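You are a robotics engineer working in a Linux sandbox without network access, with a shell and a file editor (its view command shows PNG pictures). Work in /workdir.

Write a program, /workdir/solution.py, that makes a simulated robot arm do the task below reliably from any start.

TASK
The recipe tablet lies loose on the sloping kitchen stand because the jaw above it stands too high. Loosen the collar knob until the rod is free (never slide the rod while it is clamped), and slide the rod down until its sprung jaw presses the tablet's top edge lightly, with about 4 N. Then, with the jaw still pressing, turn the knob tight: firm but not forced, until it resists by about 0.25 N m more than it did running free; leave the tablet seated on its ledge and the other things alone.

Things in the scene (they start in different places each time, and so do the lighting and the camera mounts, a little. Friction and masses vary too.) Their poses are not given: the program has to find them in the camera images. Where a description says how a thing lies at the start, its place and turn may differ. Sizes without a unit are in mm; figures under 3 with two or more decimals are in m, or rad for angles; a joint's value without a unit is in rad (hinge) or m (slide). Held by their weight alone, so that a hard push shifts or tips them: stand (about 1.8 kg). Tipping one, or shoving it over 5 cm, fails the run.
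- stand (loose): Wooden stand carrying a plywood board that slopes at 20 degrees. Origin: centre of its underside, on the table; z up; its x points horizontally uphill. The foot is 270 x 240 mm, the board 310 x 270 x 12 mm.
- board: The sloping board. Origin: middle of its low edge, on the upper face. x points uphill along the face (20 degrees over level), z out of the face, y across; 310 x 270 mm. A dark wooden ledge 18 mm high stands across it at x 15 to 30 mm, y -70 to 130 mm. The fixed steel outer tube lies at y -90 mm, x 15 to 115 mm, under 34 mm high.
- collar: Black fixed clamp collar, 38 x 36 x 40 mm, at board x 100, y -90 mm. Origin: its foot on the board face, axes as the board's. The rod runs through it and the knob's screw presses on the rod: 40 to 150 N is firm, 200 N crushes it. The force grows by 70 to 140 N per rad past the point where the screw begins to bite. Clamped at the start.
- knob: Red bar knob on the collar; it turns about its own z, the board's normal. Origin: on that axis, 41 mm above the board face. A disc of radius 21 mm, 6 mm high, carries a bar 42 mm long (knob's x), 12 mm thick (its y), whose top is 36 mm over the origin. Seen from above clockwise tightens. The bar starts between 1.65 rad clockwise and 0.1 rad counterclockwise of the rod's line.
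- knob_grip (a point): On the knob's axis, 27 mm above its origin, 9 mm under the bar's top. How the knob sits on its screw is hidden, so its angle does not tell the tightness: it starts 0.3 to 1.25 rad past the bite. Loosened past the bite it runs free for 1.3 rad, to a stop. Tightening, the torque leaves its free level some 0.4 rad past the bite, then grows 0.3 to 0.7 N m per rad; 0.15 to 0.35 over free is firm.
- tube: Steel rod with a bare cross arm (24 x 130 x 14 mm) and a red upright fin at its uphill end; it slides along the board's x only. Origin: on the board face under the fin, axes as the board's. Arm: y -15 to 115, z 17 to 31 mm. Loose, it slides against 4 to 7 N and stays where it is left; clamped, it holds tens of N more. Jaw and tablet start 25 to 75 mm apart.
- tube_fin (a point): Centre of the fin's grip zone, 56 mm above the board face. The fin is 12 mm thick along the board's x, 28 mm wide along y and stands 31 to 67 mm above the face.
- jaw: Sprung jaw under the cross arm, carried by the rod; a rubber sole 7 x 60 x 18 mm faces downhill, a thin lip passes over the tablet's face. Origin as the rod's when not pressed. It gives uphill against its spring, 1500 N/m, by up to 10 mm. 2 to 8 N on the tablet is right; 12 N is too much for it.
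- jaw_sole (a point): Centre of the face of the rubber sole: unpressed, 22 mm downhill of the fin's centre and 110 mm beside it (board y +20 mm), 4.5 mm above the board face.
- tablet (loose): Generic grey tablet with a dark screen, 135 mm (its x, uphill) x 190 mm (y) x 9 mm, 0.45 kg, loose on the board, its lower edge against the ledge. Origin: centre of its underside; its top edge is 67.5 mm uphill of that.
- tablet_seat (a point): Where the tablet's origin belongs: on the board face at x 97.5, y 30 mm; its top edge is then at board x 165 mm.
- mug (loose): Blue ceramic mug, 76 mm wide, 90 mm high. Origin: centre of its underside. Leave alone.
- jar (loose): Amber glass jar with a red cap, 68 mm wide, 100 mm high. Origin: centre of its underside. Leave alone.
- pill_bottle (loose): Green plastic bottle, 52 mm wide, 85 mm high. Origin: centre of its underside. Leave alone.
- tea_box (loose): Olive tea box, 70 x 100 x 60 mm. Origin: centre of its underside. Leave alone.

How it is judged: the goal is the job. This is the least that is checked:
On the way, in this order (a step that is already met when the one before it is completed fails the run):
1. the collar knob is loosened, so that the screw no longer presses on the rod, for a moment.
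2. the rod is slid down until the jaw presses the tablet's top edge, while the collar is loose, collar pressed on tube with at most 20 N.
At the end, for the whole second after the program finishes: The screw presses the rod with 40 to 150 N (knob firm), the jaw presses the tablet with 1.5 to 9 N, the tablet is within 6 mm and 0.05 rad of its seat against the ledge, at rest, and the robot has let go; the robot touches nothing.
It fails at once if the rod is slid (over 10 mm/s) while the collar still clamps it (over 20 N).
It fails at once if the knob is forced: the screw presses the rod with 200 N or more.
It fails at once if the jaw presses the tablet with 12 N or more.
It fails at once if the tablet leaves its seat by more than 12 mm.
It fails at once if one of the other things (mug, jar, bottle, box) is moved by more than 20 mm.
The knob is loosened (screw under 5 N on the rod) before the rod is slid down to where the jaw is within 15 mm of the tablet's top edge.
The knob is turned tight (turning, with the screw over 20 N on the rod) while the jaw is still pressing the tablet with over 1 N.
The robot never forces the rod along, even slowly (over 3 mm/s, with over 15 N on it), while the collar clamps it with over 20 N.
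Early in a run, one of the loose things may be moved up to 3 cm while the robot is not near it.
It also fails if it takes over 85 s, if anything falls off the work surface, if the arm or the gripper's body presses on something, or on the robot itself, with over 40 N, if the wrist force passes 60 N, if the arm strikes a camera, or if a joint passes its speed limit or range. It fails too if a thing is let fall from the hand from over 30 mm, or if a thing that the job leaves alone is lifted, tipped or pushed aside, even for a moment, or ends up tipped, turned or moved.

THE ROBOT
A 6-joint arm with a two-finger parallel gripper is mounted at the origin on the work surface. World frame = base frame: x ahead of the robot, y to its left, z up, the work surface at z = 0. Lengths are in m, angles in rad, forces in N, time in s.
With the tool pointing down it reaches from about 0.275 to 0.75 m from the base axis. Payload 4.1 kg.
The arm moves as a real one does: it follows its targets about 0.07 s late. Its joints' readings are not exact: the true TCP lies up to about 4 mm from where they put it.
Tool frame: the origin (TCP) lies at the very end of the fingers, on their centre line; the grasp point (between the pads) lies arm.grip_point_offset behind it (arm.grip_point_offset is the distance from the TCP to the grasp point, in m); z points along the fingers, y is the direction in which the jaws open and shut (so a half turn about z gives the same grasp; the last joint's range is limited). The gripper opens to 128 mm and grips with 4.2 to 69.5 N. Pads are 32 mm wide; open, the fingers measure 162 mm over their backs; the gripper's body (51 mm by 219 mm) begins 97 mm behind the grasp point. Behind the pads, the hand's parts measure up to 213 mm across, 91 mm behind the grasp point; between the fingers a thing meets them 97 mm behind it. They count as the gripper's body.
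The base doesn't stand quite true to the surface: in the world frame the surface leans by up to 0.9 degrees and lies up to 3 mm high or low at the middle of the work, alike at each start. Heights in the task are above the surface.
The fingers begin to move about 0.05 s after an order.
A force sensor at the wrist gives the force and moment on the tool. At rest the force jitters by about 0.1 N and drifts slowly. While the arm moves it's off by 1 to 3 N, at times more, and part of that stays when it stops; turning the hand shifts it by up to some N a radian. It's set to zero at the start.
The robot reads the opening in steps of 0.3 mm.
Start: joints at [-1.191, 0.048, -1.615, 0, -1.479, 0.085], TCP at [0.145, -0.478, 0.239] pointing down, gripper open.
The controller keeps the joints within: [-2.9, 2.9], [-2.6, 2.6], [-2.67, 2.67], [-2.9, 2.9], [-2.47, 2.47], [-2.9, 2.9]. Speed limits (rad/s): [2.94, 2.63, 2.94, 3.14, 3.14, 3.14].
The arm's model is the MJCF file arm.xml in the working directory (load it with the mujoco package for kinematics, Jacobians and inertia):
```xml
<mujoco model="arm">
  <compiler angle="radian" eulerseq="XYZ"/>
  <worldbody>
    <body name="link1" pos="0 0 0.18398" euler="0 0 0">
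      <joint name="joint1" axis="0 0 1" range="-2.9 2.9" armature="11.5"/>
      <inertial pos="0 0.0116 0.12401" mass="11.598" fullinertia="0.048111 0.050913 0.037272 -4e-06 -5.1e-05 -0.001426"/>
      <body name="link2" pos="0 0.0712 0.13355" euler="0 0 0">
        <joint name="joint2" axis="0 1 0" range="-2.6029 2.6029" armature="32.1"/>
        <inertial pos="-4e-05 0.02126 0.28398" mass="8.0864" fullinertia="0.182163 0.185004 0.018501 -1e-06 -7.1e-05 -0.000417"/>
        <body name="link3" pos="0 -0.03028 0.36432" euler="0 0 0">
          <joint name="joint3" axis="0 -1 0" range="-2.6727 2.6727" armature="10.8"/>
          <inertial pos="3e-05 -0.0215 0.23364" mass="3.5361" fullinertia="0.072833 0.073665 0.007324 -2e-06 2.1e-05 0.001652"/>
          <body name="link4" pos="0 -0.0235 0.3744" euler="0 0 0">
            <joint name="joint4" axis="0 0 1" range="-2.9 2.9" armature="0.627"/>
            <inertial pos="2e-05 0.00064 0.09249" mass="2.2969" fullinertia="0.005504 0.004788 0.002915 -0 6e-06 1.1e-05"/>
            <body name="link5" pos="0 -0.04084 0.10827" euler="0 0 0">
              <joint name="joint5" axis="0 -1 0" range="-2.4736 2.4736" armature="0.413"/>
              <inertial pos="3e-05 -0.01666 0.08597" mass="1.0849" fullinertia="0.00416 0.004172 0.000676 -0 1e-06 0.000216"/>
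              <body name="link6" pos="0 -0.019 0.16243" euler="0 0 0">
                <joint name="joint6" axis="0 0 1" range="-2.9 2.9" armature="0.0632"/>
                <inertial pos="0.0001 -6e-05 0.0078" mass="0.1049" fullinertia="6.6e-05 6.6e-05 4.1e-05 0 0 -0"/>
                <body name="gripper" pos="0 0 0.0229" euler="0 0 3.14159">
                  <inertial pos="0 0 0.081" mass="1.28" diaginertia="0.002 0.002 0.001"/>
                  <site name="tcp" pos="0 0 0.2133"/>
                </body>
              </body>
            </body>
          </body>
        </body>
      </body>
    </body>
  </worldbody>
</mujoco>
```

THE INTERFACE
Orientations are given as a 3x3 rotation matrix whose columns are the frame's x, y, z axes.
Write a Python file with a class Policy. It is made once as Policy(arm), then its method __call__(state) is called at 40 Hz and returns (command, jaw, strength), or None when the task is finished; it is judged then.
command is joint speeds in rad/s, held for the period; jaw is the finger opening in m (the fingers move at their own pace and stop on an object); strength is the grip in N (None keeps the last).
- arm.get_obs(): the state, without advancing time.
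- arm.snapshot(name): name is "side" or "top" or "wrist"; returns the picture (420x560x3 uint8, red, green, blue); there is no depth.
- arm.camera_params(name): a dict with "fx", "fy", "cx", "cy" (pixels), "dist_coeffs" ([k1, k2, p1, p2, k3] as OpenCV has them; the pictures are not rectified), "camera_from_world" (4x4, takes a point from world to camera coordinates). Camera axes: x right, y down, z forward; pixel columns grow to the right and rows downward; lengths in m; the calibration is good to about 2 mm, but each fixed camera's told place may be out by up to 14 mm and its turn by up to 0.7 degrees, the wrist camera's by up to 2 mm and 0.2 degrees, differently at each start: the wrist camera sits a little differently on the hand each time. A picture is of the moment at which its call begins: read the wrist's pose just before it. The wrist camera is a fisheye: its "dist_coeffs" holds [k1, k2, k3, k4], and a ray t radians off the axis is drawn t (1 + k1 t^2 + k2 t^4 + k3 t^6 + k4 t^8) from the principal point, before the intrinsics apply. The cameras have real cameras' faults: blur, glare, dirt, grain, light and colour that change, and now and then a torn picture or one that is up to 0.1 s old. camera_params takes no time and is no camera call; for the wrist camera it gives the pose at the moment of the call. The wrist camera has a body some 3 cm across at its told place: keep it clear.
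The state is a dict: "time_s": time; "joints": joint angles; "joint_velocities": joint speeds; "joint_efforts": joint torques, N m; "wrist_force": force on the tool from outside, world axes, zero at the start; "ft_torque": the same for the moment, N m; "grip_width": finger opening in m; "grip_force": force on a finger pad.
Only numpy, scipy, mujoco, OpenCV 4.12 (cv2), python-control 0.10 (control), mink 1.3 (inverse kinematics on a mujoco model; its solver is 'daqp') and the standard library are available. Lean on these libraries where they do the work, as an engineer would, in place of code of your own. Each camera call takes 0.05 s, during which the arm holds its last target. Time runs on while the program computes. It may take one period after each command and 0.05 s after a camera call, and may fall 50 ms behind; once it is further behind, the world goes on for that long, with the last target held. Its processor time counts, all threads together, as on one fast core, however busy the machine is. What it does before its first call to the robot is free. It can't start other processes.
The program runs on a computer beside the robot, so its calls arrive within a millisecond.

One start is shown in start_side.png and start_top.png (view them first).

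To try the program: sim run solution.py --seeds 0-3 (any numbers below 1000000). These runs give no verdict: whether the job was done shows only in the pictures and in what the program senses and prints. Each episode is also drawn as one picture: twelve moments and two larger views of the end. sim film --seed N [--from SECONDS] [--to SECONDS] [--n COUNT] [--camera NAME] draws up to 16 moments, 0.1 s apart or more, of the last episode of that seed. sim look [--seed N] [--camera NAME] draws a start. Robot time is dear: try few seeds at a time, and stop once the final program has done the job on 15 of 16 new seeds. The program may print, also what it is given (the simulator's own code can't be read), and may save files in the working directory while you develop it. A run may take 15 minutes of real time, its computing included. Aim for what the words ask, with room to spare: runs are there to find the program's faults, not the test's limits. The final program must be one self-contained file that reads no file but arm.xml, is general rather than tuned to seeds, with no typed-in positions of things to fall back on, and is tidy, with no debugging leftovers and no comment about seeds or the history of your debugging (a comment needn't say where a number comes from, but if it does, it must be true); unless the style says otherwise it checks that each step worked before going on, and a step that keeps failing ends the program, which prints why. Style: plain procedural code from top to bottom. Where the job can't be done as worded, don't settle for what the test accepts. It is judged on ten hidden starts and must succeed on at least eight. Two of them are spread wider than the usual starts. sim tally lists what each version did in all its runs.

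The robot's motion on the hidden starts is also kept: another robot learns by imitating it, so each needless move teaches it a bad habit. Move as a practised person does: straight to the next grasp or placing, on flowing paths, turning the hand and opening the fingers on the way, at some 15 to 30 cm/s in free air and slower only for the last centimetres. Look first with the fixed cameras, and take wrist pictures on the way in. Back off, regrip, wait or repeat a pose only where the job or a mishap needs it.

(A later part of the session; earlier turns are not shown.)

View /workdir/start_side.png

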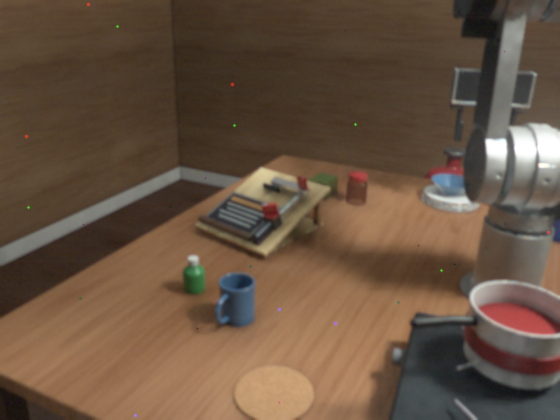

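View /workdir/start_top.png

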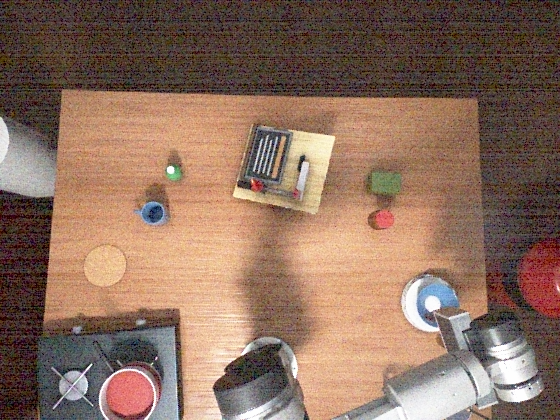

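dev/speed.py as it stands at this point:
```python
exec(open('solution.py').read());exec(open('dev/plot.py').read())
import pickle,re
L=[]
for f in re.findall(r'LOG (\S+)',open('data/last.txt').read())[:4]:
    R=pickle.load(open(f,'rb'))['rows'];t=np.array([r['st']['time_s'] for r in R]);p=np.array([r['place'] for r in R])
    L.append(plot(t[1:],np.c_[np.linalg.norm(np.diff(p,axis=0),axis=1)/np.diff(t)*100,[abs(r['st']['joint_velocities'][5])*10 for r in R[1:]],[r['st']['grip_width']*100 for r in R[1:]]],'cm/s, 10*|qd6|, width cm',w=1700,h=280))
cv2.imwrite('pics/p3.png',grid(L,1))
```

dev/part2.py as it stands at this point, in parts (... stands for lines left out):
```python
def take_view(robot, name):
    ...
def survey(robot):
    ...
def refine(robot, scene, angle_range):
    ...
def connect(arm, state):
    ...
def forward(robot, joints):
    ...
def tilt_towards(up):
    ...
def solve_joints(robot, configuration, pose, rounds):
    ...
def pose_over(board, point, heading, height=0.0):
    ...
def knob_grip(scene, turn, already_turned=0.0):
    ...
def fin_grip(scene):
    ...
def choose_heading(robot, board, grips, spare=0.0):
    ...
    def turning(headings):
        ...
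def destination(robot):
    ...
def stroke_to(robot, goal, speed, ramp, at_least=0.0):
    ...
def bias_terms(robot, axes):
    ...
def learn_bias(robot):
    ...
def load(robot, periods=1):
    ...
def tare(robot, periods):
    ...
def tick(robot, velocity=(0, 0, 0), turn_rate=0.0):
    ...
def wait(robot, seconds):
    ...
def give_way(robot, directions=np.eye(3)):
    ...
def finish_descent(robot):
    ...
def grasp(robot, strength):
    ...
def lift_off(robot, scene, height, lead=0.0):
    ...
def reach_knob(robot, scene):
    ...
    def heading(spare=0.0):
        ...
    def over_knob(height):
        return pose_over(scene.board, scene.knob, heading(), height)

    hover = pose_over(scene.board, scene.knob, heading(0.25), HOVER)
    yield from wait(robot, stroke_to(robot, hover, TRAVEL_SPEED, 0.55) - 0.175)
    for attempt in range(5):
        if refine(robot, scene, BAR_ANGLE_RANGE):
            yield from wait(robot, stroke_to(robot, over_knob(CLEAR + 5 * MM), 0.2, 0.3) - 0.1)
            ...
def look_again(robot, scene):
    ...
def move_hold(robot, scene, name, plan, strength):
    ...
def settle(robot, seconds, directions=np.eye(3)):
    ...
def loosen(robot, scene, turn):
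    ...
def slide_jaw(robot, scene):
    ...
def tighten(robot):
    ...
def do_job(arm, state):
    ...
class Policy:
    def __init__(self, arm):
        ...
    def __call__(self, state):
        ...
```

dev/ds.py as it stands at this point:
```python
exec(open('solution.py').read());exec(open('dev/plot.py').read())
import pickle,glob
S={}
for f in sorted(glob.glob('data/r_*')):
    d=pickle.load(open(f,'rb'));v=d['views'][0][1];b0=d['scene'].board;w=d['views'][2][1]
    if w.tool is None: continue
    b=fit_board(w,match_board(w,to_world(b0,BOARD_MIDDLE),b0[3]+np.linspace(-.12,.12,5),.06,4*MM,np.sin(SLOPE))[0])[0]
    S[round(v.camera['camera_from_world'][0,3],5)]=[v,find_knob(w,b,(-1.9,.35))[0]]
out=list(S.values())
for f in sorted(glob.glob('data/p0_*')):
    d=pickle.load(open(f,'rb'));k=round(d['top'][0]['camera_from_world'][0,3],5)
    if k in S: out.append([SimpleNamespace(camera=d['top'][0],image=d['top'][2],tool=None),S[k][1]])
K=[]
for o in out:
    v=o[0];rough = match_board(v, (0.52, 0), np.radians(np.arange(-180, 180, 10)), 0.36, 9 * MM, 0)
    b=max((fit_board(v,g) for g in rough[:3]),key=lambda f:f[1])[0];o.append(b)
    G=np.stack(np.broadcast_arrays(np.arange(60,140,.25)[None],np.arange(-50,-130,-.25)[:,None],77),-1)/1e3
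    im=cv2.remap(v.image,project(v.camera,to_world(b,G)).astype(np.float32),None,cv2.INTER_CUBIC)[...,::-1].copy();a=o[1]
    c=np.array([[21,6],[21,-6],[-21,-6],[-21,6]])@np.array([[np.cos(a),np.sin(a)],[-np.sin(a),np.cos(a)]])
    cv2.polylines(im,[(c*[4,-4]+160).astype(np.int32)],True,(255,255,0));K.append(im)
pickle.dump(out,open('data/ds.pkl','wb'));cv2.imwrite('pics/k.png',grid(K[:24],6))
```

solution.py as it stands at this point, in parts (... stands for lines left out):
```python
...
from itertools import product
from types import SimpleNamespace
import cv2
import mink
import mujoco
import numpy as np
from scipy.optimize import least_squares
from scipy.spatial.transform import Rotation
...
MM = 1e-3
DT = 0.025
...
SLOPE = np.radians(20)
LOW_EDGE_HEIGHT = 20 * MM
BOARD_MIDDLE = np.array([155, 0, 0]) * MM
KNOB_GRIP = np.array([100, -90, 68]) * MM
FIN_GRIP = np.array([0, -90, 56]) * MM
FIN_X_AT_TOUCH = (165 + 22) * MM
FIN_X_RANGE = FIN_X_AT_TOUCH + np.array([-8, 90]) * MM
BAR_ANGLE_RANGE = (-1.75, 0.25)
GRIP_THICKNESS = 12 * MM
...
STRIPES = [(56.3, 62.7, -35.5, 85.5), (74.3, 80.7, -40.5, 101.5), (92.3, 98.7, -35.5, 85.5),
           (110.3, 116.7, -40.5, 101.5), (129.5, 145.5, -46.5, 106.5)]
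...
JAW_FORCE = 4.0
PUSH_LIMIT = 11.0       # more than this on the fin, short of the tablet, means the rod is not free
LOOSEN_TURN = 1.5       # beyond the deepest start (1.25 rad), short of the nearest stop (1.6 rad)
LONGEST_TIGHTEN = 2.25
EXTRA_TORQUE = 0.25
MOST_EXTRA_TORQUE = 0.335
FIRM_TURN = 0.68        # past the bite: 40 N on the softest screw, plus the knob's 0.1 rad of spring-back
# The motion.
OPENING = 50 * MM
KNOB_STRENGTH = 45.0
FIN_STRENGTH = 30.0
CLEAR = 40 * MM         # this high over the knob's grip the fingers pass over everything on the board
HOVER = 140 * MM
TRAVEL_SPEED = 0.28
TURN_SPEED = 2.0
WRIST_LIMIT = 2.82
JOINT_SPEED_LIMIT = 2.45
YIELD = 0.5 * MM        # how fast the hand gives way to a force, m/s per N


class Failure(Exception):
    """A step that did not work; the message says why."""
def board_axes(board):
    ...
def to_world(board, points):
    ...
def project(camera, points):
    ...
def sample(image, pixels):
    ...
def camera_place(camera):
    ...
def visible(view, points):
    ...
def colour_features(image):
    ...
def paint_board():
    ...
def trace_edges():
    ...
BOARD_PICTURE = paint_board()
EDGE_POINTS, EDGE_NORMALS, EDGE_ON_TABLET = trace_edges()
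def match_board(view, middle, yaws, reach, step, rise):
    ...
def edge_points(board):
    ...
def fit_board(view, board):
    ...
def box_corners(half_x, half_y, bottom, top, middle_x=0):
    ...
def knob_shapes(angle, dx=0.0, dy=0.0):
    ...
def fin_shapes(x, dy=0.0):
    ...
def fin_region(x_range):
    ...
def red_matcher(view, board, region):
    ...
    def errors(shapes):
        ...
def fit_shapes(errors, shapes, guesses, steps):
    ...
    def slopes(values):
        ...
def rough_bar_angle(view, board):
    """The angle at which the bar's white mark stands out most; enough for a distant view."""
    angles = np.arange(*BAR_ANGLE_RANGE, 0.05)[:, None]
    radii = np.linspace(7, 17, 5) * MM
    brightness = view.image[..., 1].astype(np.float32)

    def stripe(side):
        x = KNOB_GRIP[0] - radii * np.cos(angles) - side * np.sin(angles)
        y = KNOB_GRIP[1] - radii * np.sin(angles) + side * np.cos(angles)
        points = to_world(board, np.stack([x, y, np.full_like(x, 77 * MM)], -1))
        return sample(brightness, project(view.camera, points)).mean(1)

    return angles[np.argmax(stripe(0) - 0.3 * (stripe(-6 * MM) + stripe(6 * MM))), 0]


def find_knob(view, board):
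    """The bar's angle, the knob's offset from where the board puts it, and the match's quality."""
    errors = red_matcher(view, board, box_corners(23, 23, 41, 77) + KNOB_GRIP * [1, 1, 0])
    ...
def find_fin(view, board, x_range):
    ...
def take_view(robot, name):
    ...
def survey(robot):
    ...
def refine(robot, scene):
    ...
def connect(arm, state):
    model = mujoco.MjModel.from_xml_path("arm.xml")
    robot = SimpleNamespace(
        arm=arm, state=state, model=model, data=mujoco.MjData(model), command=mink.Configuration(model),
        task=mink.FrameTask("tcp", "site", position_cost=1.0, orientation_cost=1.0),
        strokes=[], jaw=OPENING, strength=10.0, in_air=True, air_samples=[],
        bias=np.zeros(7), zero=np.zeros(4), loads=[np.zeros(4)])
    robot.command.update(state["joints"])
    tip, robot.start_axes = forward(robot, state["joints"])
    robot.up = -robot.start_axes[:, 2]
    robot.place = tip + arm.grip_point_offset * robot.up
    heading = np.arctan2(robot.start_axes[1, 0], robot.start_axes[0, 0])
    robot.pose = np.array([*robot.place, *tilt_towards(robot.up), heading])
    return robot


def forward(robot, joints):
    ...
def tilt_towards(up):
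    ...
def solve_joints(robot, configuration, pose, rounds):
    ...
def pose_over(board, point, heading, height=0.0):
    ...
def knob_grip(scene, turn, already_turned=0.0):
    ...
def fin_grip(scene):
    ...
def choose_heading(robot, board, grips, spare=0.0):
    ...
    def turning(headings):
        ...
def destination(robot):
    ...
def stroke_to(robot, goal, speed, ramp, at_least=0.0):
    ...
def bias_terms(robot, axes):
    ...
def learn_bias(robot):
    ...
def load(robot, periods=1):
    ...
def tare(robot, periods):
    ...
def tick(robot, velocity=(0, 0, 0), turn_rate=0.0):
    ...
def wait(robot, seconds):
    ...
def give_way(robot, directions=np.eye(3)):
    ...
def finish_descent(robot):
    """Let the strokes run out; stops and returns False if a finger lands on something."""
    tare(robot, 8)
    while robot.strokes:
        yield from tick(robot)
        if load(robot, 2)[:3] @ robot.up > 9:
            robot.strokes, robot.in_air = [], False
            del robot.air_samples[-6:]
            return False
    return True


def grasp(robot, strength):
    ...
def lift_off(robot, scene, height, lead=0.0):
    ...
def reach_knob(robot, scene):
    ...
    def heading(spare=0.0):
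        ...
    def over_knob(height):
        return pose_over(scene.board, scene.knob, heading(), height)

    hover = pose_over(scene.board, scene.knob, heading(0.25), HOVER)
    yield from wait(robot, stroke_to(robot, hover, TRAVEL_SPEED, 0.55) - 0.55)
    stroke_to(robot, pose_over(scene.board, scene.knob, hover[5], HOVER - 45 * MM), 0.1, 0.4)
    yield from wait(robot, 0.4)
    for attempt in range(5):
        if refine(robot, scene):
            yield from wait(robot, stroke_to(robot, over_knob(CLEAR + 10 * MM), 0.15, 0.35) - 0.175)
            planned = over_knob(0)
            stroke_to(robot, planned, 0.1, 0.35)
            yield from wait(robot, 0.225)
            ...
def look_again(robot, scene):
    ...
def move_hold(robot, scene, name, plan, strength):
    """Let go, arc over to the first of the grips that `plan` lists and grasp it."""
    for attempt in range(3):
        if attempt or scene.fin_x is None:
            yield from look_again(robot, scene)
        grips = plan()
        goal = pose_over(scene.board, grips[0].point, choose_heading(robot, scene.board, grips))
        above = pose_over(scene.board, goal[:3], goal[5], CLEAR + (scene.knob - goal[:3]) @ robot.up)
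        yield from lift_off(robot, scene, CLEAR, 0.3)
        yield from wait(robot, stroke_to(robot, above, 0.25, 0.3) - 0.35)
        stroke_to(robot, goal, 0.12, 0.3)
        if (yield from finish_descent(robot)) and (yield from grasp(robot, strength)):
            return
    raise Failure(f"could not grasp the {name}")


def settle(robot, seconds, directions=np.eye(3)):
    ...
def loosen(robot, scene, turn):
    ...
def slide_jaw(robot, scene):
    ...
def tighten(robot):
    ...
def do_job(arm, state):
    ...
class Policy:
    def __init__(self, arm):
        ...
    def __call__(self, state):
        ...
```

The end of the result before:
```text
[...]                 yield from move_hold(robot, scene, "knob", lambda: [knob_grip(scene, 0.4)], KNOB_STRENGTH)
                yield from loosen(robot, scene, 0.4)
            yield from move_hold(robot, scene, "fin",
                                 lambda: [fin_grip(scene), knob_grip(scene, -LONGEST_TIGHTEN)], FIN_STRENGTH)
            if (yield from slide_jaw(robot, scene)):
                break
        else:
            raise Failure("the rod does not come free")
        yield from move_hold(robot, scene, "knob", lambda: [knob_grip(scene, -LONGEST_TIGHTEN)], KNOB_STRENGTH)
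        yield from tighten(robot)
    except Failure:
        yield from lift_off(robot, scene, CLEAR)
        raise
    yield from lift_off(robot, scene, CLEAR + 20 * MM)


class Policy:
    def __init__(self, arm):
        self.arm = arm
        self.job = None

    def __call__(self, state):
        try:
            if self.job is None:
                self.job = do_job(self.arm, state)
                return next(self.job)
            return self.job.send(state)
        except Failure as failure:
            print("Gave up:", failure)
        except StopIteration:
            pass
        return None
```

```bash
cd /workdir; sed -i 's/loads=\[np.zeros(4)\]/loads=[]/' solution.py
cat solution.py dev/logger.py > dev/inject.py; cat >> dev/inject.py <<'E'
LOOSEN_TURN=0.85
_sv2=survey
def survey(robot):
    s=yield from _sv2(robot);d=np.array([.032,-.027,0]);s.board[:3]+=d;s.knob=s.knob+d;s.board[3]+=.08;return s
_lo=loosen;_n=[0]
def loosen(robot,scene,turn):
    yield from _lo(robot,scene,turn)
    if not _n[0]: scene.fin_x+=.028
    _n[0]+=1
E
sim run dev/inject.py --seeds 1 | tee data/last.txt; python3 dev/post.py; python3 dev/speed.py
cat > dev/kin.py <<'E'
exec(open('solution.py').read())
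rng=np.random.default_rng(0);arm=SimpleNamespace(grip_point_offset=.0115);q0=np.array([-1.191,0.048,-1.615,0,-1.479,0.085]);worst=[]
for k in range(120):
    r=connect(arm,{'joints':q0});b=np.array([0,0,.02,-np.pi/2+rng.uniform(-.9,.9),0,0,0]);m=np.array([rng.uniform(.44,.7),rng.uniform(-.22,.22)]);b[:2]=m-to_world(b,BOARD_MIDDLE)[:2]
    s=SimpleNamespace(board=b,knob=to_world(b,KNOB_GRIP),angle=rng.uniform(-1.7,.15),fin_x=rng.uniform(.21,.265))
    G=[knob_grip(s,LOOSEN_TURN),fin_grip(s),knob_grip(s,-LONGEST_TIGHTEN,LOOSEN_TURN)];err=0;qs=[];low=1
    for i,g in enumerate(G):
        h=choose_heading(r,b,G[i:])
        for goal in ([pose_over(b,g.point,h,HOVER)] if i==0 else [])+[pose_over(b,g.point,h),pose_over(b,g.point,h+g.turn)]:
            for p in np.linspace(r.pose,goal,25):
                q=solve_joints(r,r.command,p,3);t,a=forward(r,q);err=max(err,np.linalg.norm(t-a[:,2]*.0115-p[:3]));qs.append(q)
            r.pose=goal
    worst.append([err,*np.abs(qs).max(0),np.abs(qs)[:,4].min(),*m,b[3]])
w=np.array(worst);np.set_printoptions(precision=3,suppress=True,linewidth=160);print(w.max(0),w.min(0));print(w[w[:,0]>1e-3])
E
python3 dev/kin.py
```

View /workdir/pics/p3.png

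```text
seed 1: stopped at 10.95 s: the force at the wrist passed 60 N (10.95 s, 0.1 s of it while the program computed)
  peaks (forces smoothed over 0.04 s; joint_speed as a share of its limit): {'wrist_N': 69.91, 'joint_speed': 0.63}
  printed:
    Knob loosened by 0.85 rad.
    Exception ignored in: <generator object do_job at 0x7fbc2afa6180>
    Traceback (most recent call last):
      File "/workdir/dev/inject.py", line 760, in do_job
        yield from _dj(arm,state)
      File "/workdir/dev/inject.py", line 703, in do_job
        yield from move_hold(robot, scene, "fin",
    ValueError: generator already executing
seed 1 drawn, picture: /workdir/pics/film_24_1.png
1 run
[ 0.61   1.191  1.879  2.539  0.395  2.474  2.82   1.472  0.699  0.218 -0.672] [ 0.     1.191  0.27   1.777  0.114  1.479  1.17   0.852  0.441 -0.214 -2.453]
[[ 0.04   1.191  1.451  1.997  0.28   2.308  2.405  1.457  0.699  0.212 -1.78 ]
 [ 0.565  1.191  1.879  2.386  0.33   2.474  2.417  1.176  0.69   0.132 -2.141]
 [ 0.61   1.191  1.625  2.539  0.12   2.461  1.867  1.148  0.625  0.095 -2.449]
 [ 0.214  1.191  1.874  1.913  0.169  2.474  1.994  1.47   0.668  0.194 -2.324]]
Traceback (most recent call last):
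  File "/workdir/dev/post.py", line 19, in <module>
    cv2.imwrite('pics/k.png',grid(K[:4],min(4,len(K))))
                             ~~~~^^^^^^^^^^^^^^^^^^^^^
  File "<string>", line 15, in grid
IndexError: list index out of range
Traceback (most recent call last):
  File "/workdir/dev/speed.py", line 7, in <module>
    cv2.imwrite('pics/p3.png',grid(L,1))
                              ~~~~^^^^^
  File "<string>", line 15, in grid
IndexError: list index out of range
```

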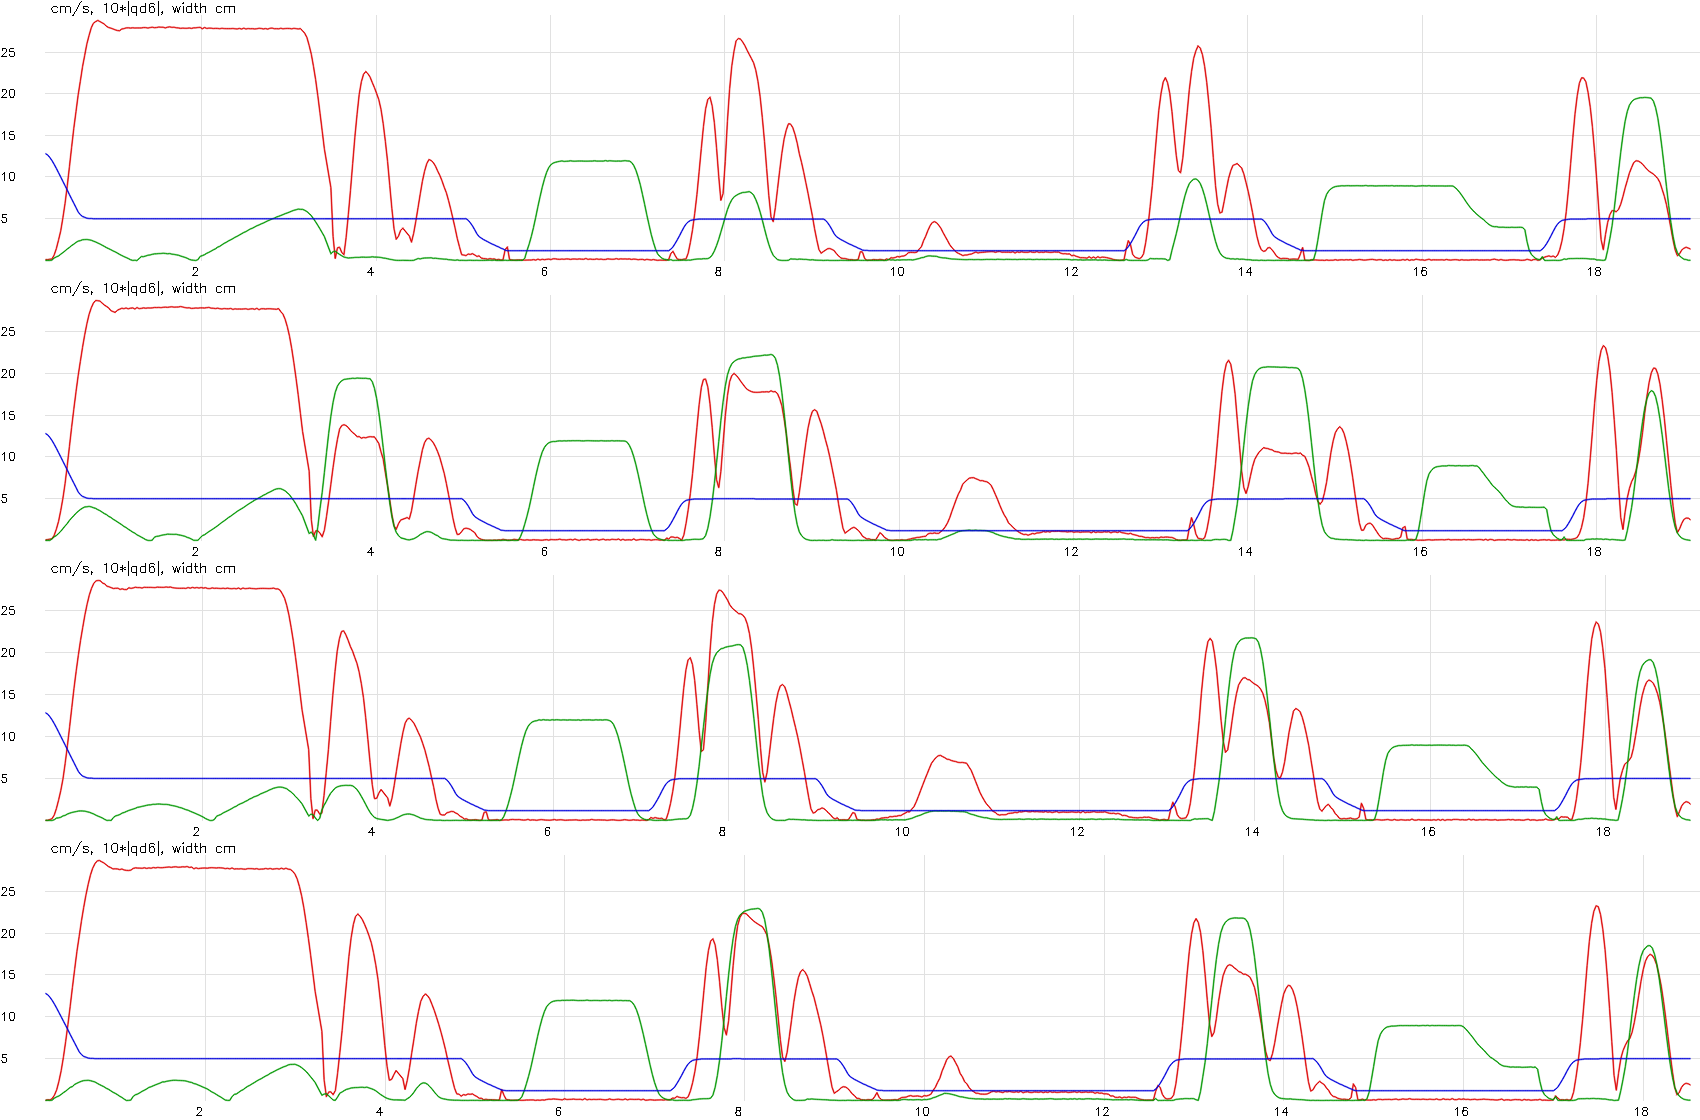

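```bash
cd /workdir; sim film --seed 1 --from 7.5 --to 11 --n 16 --camera side; ls -t pics | head -2
```

```text
picture: /workdir/pics/part_0_1.png
part_0_1.png
film_24_1.png
```

View /workdir/pics/part_0_1.png

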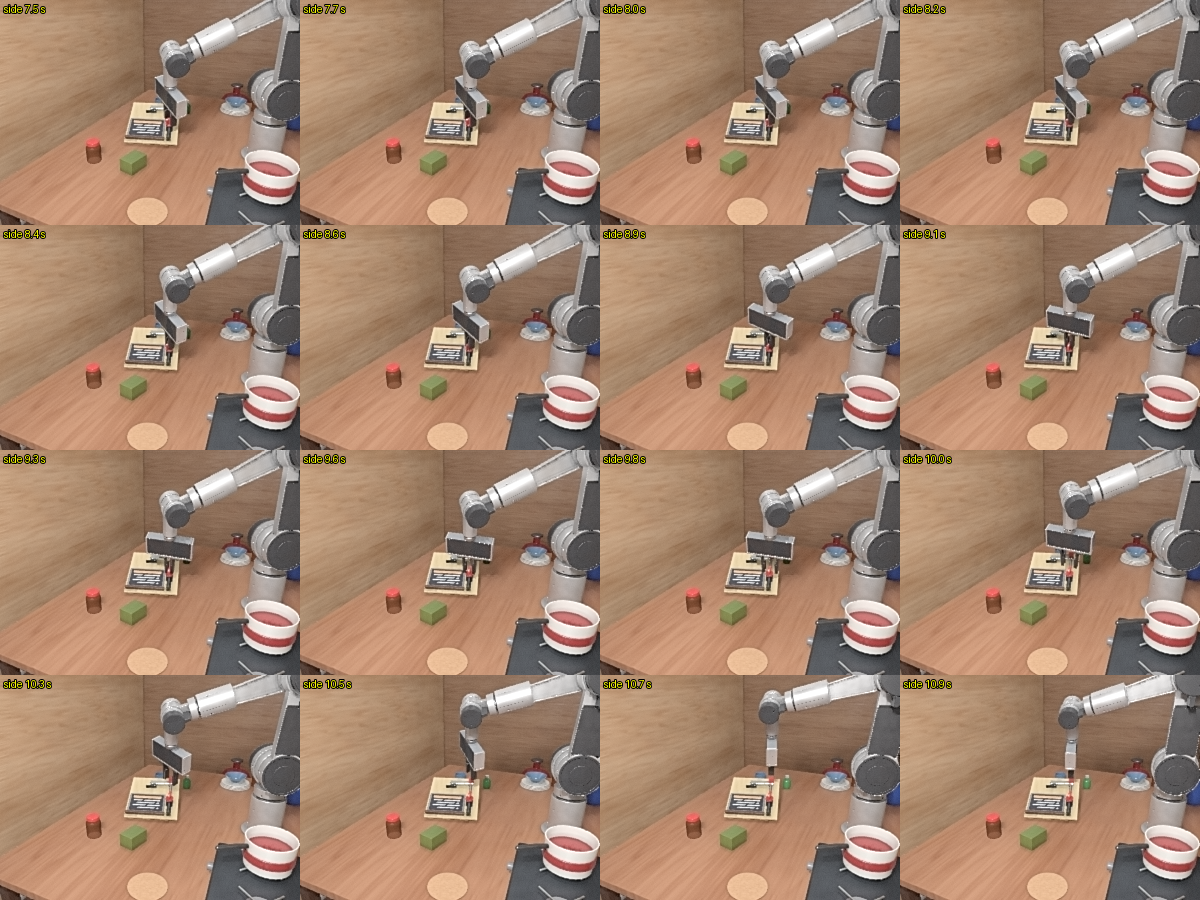

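```bash
cd /workdir; python3 - <<'E'
s=open('solution.py').read()
def r(a,b):
    global s
    assert a in s,a
    s=s.replace(a,b)
r('''        if load(robot, 2)[:3] @ robot.up > 9:
            robot.strokes, robot.in_air = [], False
''','''        if load(robot)[:3] @ robot.up > 9:
            robot.strokes, robot.in_air = [], False
            robot.pose[:3] = robot.place + 2 * MM * robot.up
''')
r('''        stroke_to(robot, goal, 0.12, 0.3)
''','''        stroke_to(robot, pose_over(scene.board, goal[:3], goal[5], 28 * MM), 0.12, 0.2)
        yield from wait(robot, 0.15)
        stroke_to(robot, goal, LANDING_SPEED, 0.2)
''')
r("stroke_to(robot, planned, 0.1, 0.35)\n            yield from wait(robot, 0.225)","stroke_to(robot, planned, LANDING_SPEED, 0.2)\n            yield from wait(robot, 0.225)")
r("over_knob(CLEAR + 10 * MM)","over_knob(CLEAR + 5 * MM)")
r("TURN_SPEED = 2.0\n","LANDING_SPEED = 0.055\nTURN_SPEED = 2.0\n")
r('''    brightness = view.image[..., 1].astype(np.float32)

    def stripe''','''    image = view.image.astype(np.float32)

    def stripe''')
r("return sample(brightness, project(view.camera, points)).mean(1)","return sample(image, project(view.camera, points)).mean(1)")
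r('''    return angles[np.argmax(stripe(0) - 0.3 * (stripe(-6 * MM) + stripe(6 * MM))), 0]''','''    flanks = stripe(-5 * MM) + stripe(5 * MM)
    return angles[np.argmax(stripe(0)[:, 1] + 0.3 * (flanks[:, 0] - flanks[:, 1])), 0]''')
r("The angle at which the bar's white mark stands out most; enough for a distant view.","The angle at which a white mark lies between red flanks; enough for a distant view.")
open('solution.py','w').write(s)
E
python3 -c "
exec(open('solution.py').read());import pickle
for v,a,b in pickle.load(open('data/ds.pkl','rb')): print(round(a,2),round(rough_bar_angle(v,b)-a,2),end=' | ')"
sed -n '/^LOOSEN_TURN=0.85/,$p' dev/inject.py > dev/faults.py;  cat solution.py dev/logger.py dev/faults.py > dev/inject.py
sim run dev/inject.py --seeds 1 | tee data/last.txt; python3 dev/post.py; python3 dev/speed.py
```

View /workdir/pics/p3.png

```text
-0.12 -0.08 | -1.01 -0.04 | -0.57 -0.03 | -1.23 0.13 | -0.42 0.02 | -0.97 0.07 | -1.0 0.05 | -0.19 -0.11 | -1.48 0.18 | -1.23 0.13 | -1.01 -0.04 | -0.12 -0.08 | -0.57 -0.03 | -0.42 0.02 | -0.97 0.07 | -1.48 0.18 | -0.19 -0.11 | seed 1: stopped at 7.79 s: the force at the wrist passed 60 N (7.79 s, 0.1 s of it while the program computed)
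  peaks (forces smoothed over 0.04 s; joint_speed as a share of its limit): {'wrist_N': 78.06, 'joint_speed': 0.46}
  printed:
    Knob loosened by 0.85 rad.
    Exception ignored in: <generator object do_job at 0x7f35a1aea180>
    Traceback (most recent call last):
      File "/workdir/dev/inject.py", line 765, in do_job
        yield from _dj(arm,state)
      File "/workdir/dev/inject.py", line 708, in do_job
        yield from move_hold(robot, scene, "fin",
      File "/workdir/dev/inject.py", line 597, in move_hold
        yield from look_again(robot, scene)
    ValueError: generator already executing
seed 1 drawn, picture: /workdir/pics/film_25_1.png
1 run
Traceback (most recent call last):
  File "/workdir/dev/post.py", line 19, in <module>
    cv2.imwrite('pics/k.png',grid(K[:4],min(4,len(K))))
                             ~~~~^^^^^^^^^^^^^^^^^^^^^
  File "<string>", line 15, in grid
IndexError: list index out of range
Traceback (most recent call last):
  File "/workdir/dev/speed.py", line 7, in <module>
    cv2.imwrite('pics/p3.png',grid(L,1))
                              ~~~~^^^^^
  File "<string>", line 15, in grid
IndexError: list index out of range
```

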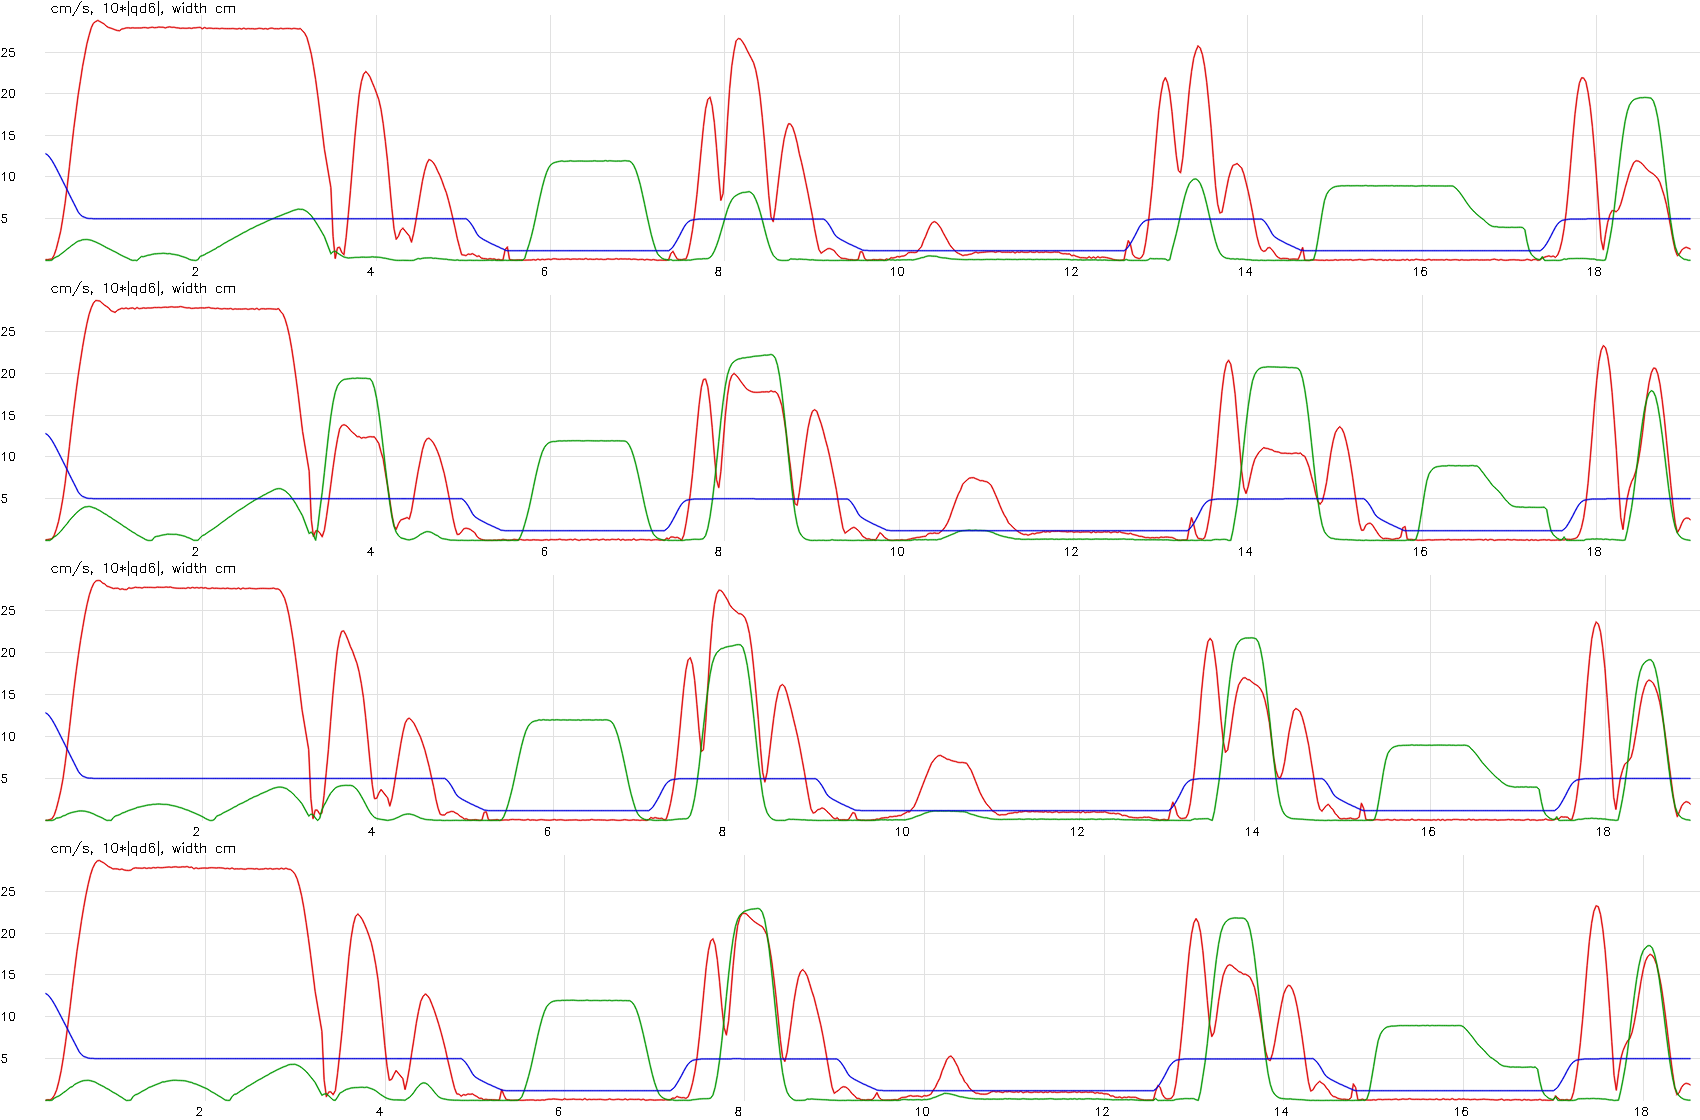

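```bash
cd /workdir; sed -i 's/scene.fin_x+=.028/scene.fin_x+=.012/; s/s.board\[3\]+=.08;/s.board[3]+=.08;s.angle=.05;/' dev/faults.py; cat solution.py dev/logger.py dev/faults.py > dev/inject.py; rm pics/p3.png
sim run dev/inject.py --seeds 1 | tee data/last.txt; python3 dev/post.py; python3 dev/speed.py
```

View /workdir/pics/p3.png

```text
seed 1: ran (28.4 s, 0.1 s of it while the program computed)
  peaks (forces smoothed over 0.04 s; joint_speed as a share of its limit): {'wrist_N': 16.78, 'joint_speed': 0.63}
  printed:
    Knob loosened by 0.85 rad.
    Knob loosened by 0.40 rad.
    Jaw presses with 4.0 N, -8.0 mm past the expected touch (the rod slid against 4.5 N).
    Knob tight: 0.29 N m over its free 0.12 N m, 0.61 rad past the bite, after a turn of 0.67 rad.
    job time 25.9
    LOG /workdir/data/r_1799214597191279470.pkl
seed 1 drawn, picture: /workdir/pics/film_26_1.png
1 run

[('reach_knob', 0.2), ('loosen', 8.4), ('move_hold', 9.6), ('slide_jaw', 12.1), ('move_hold', 12.7), ('loosen', 15.2), ('move_hold', 16.1), ('slide_jaw', 18.8), ('move_hold', 21.0), ('tighten', 23.8), ('do_job', 25.2)]
top 0.85 [0.239 0.95 ] -1.05 [447.951  57.654 118.547] -1.254998711168915
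2.83 agree 0.88 knob -0.932 q 0.88 fin 0.0 q 0.00 tab 0.2 yaw -1.254 [456.887  40.198 117.994]
3.83 agree 0.00 knob 0.373 q 0.50 fin 0.0 q 0.00 tab 0.0 yaw -1.257 [452.914  46.135 125.999]
5.17 agree 0.85 knob -0.983 q 0.84 fin 0.0 q 0.00 tab 0.5 yaw -1.254 [457.271  38.957 118.449]
6.92 agree 0.90 knob -1.005 q 0.81 fin 0.0 q 0.00 tab 0.3 yaw -1.255 [453.068  38.671 117.735]
26.95 agree 0.90 knob -0.379 q 0.91 fin 186.0 q 0.85 tab 0.4 yaw -1.214 [453.613  26.875 116.586]
hand angle at the end -0.457
```

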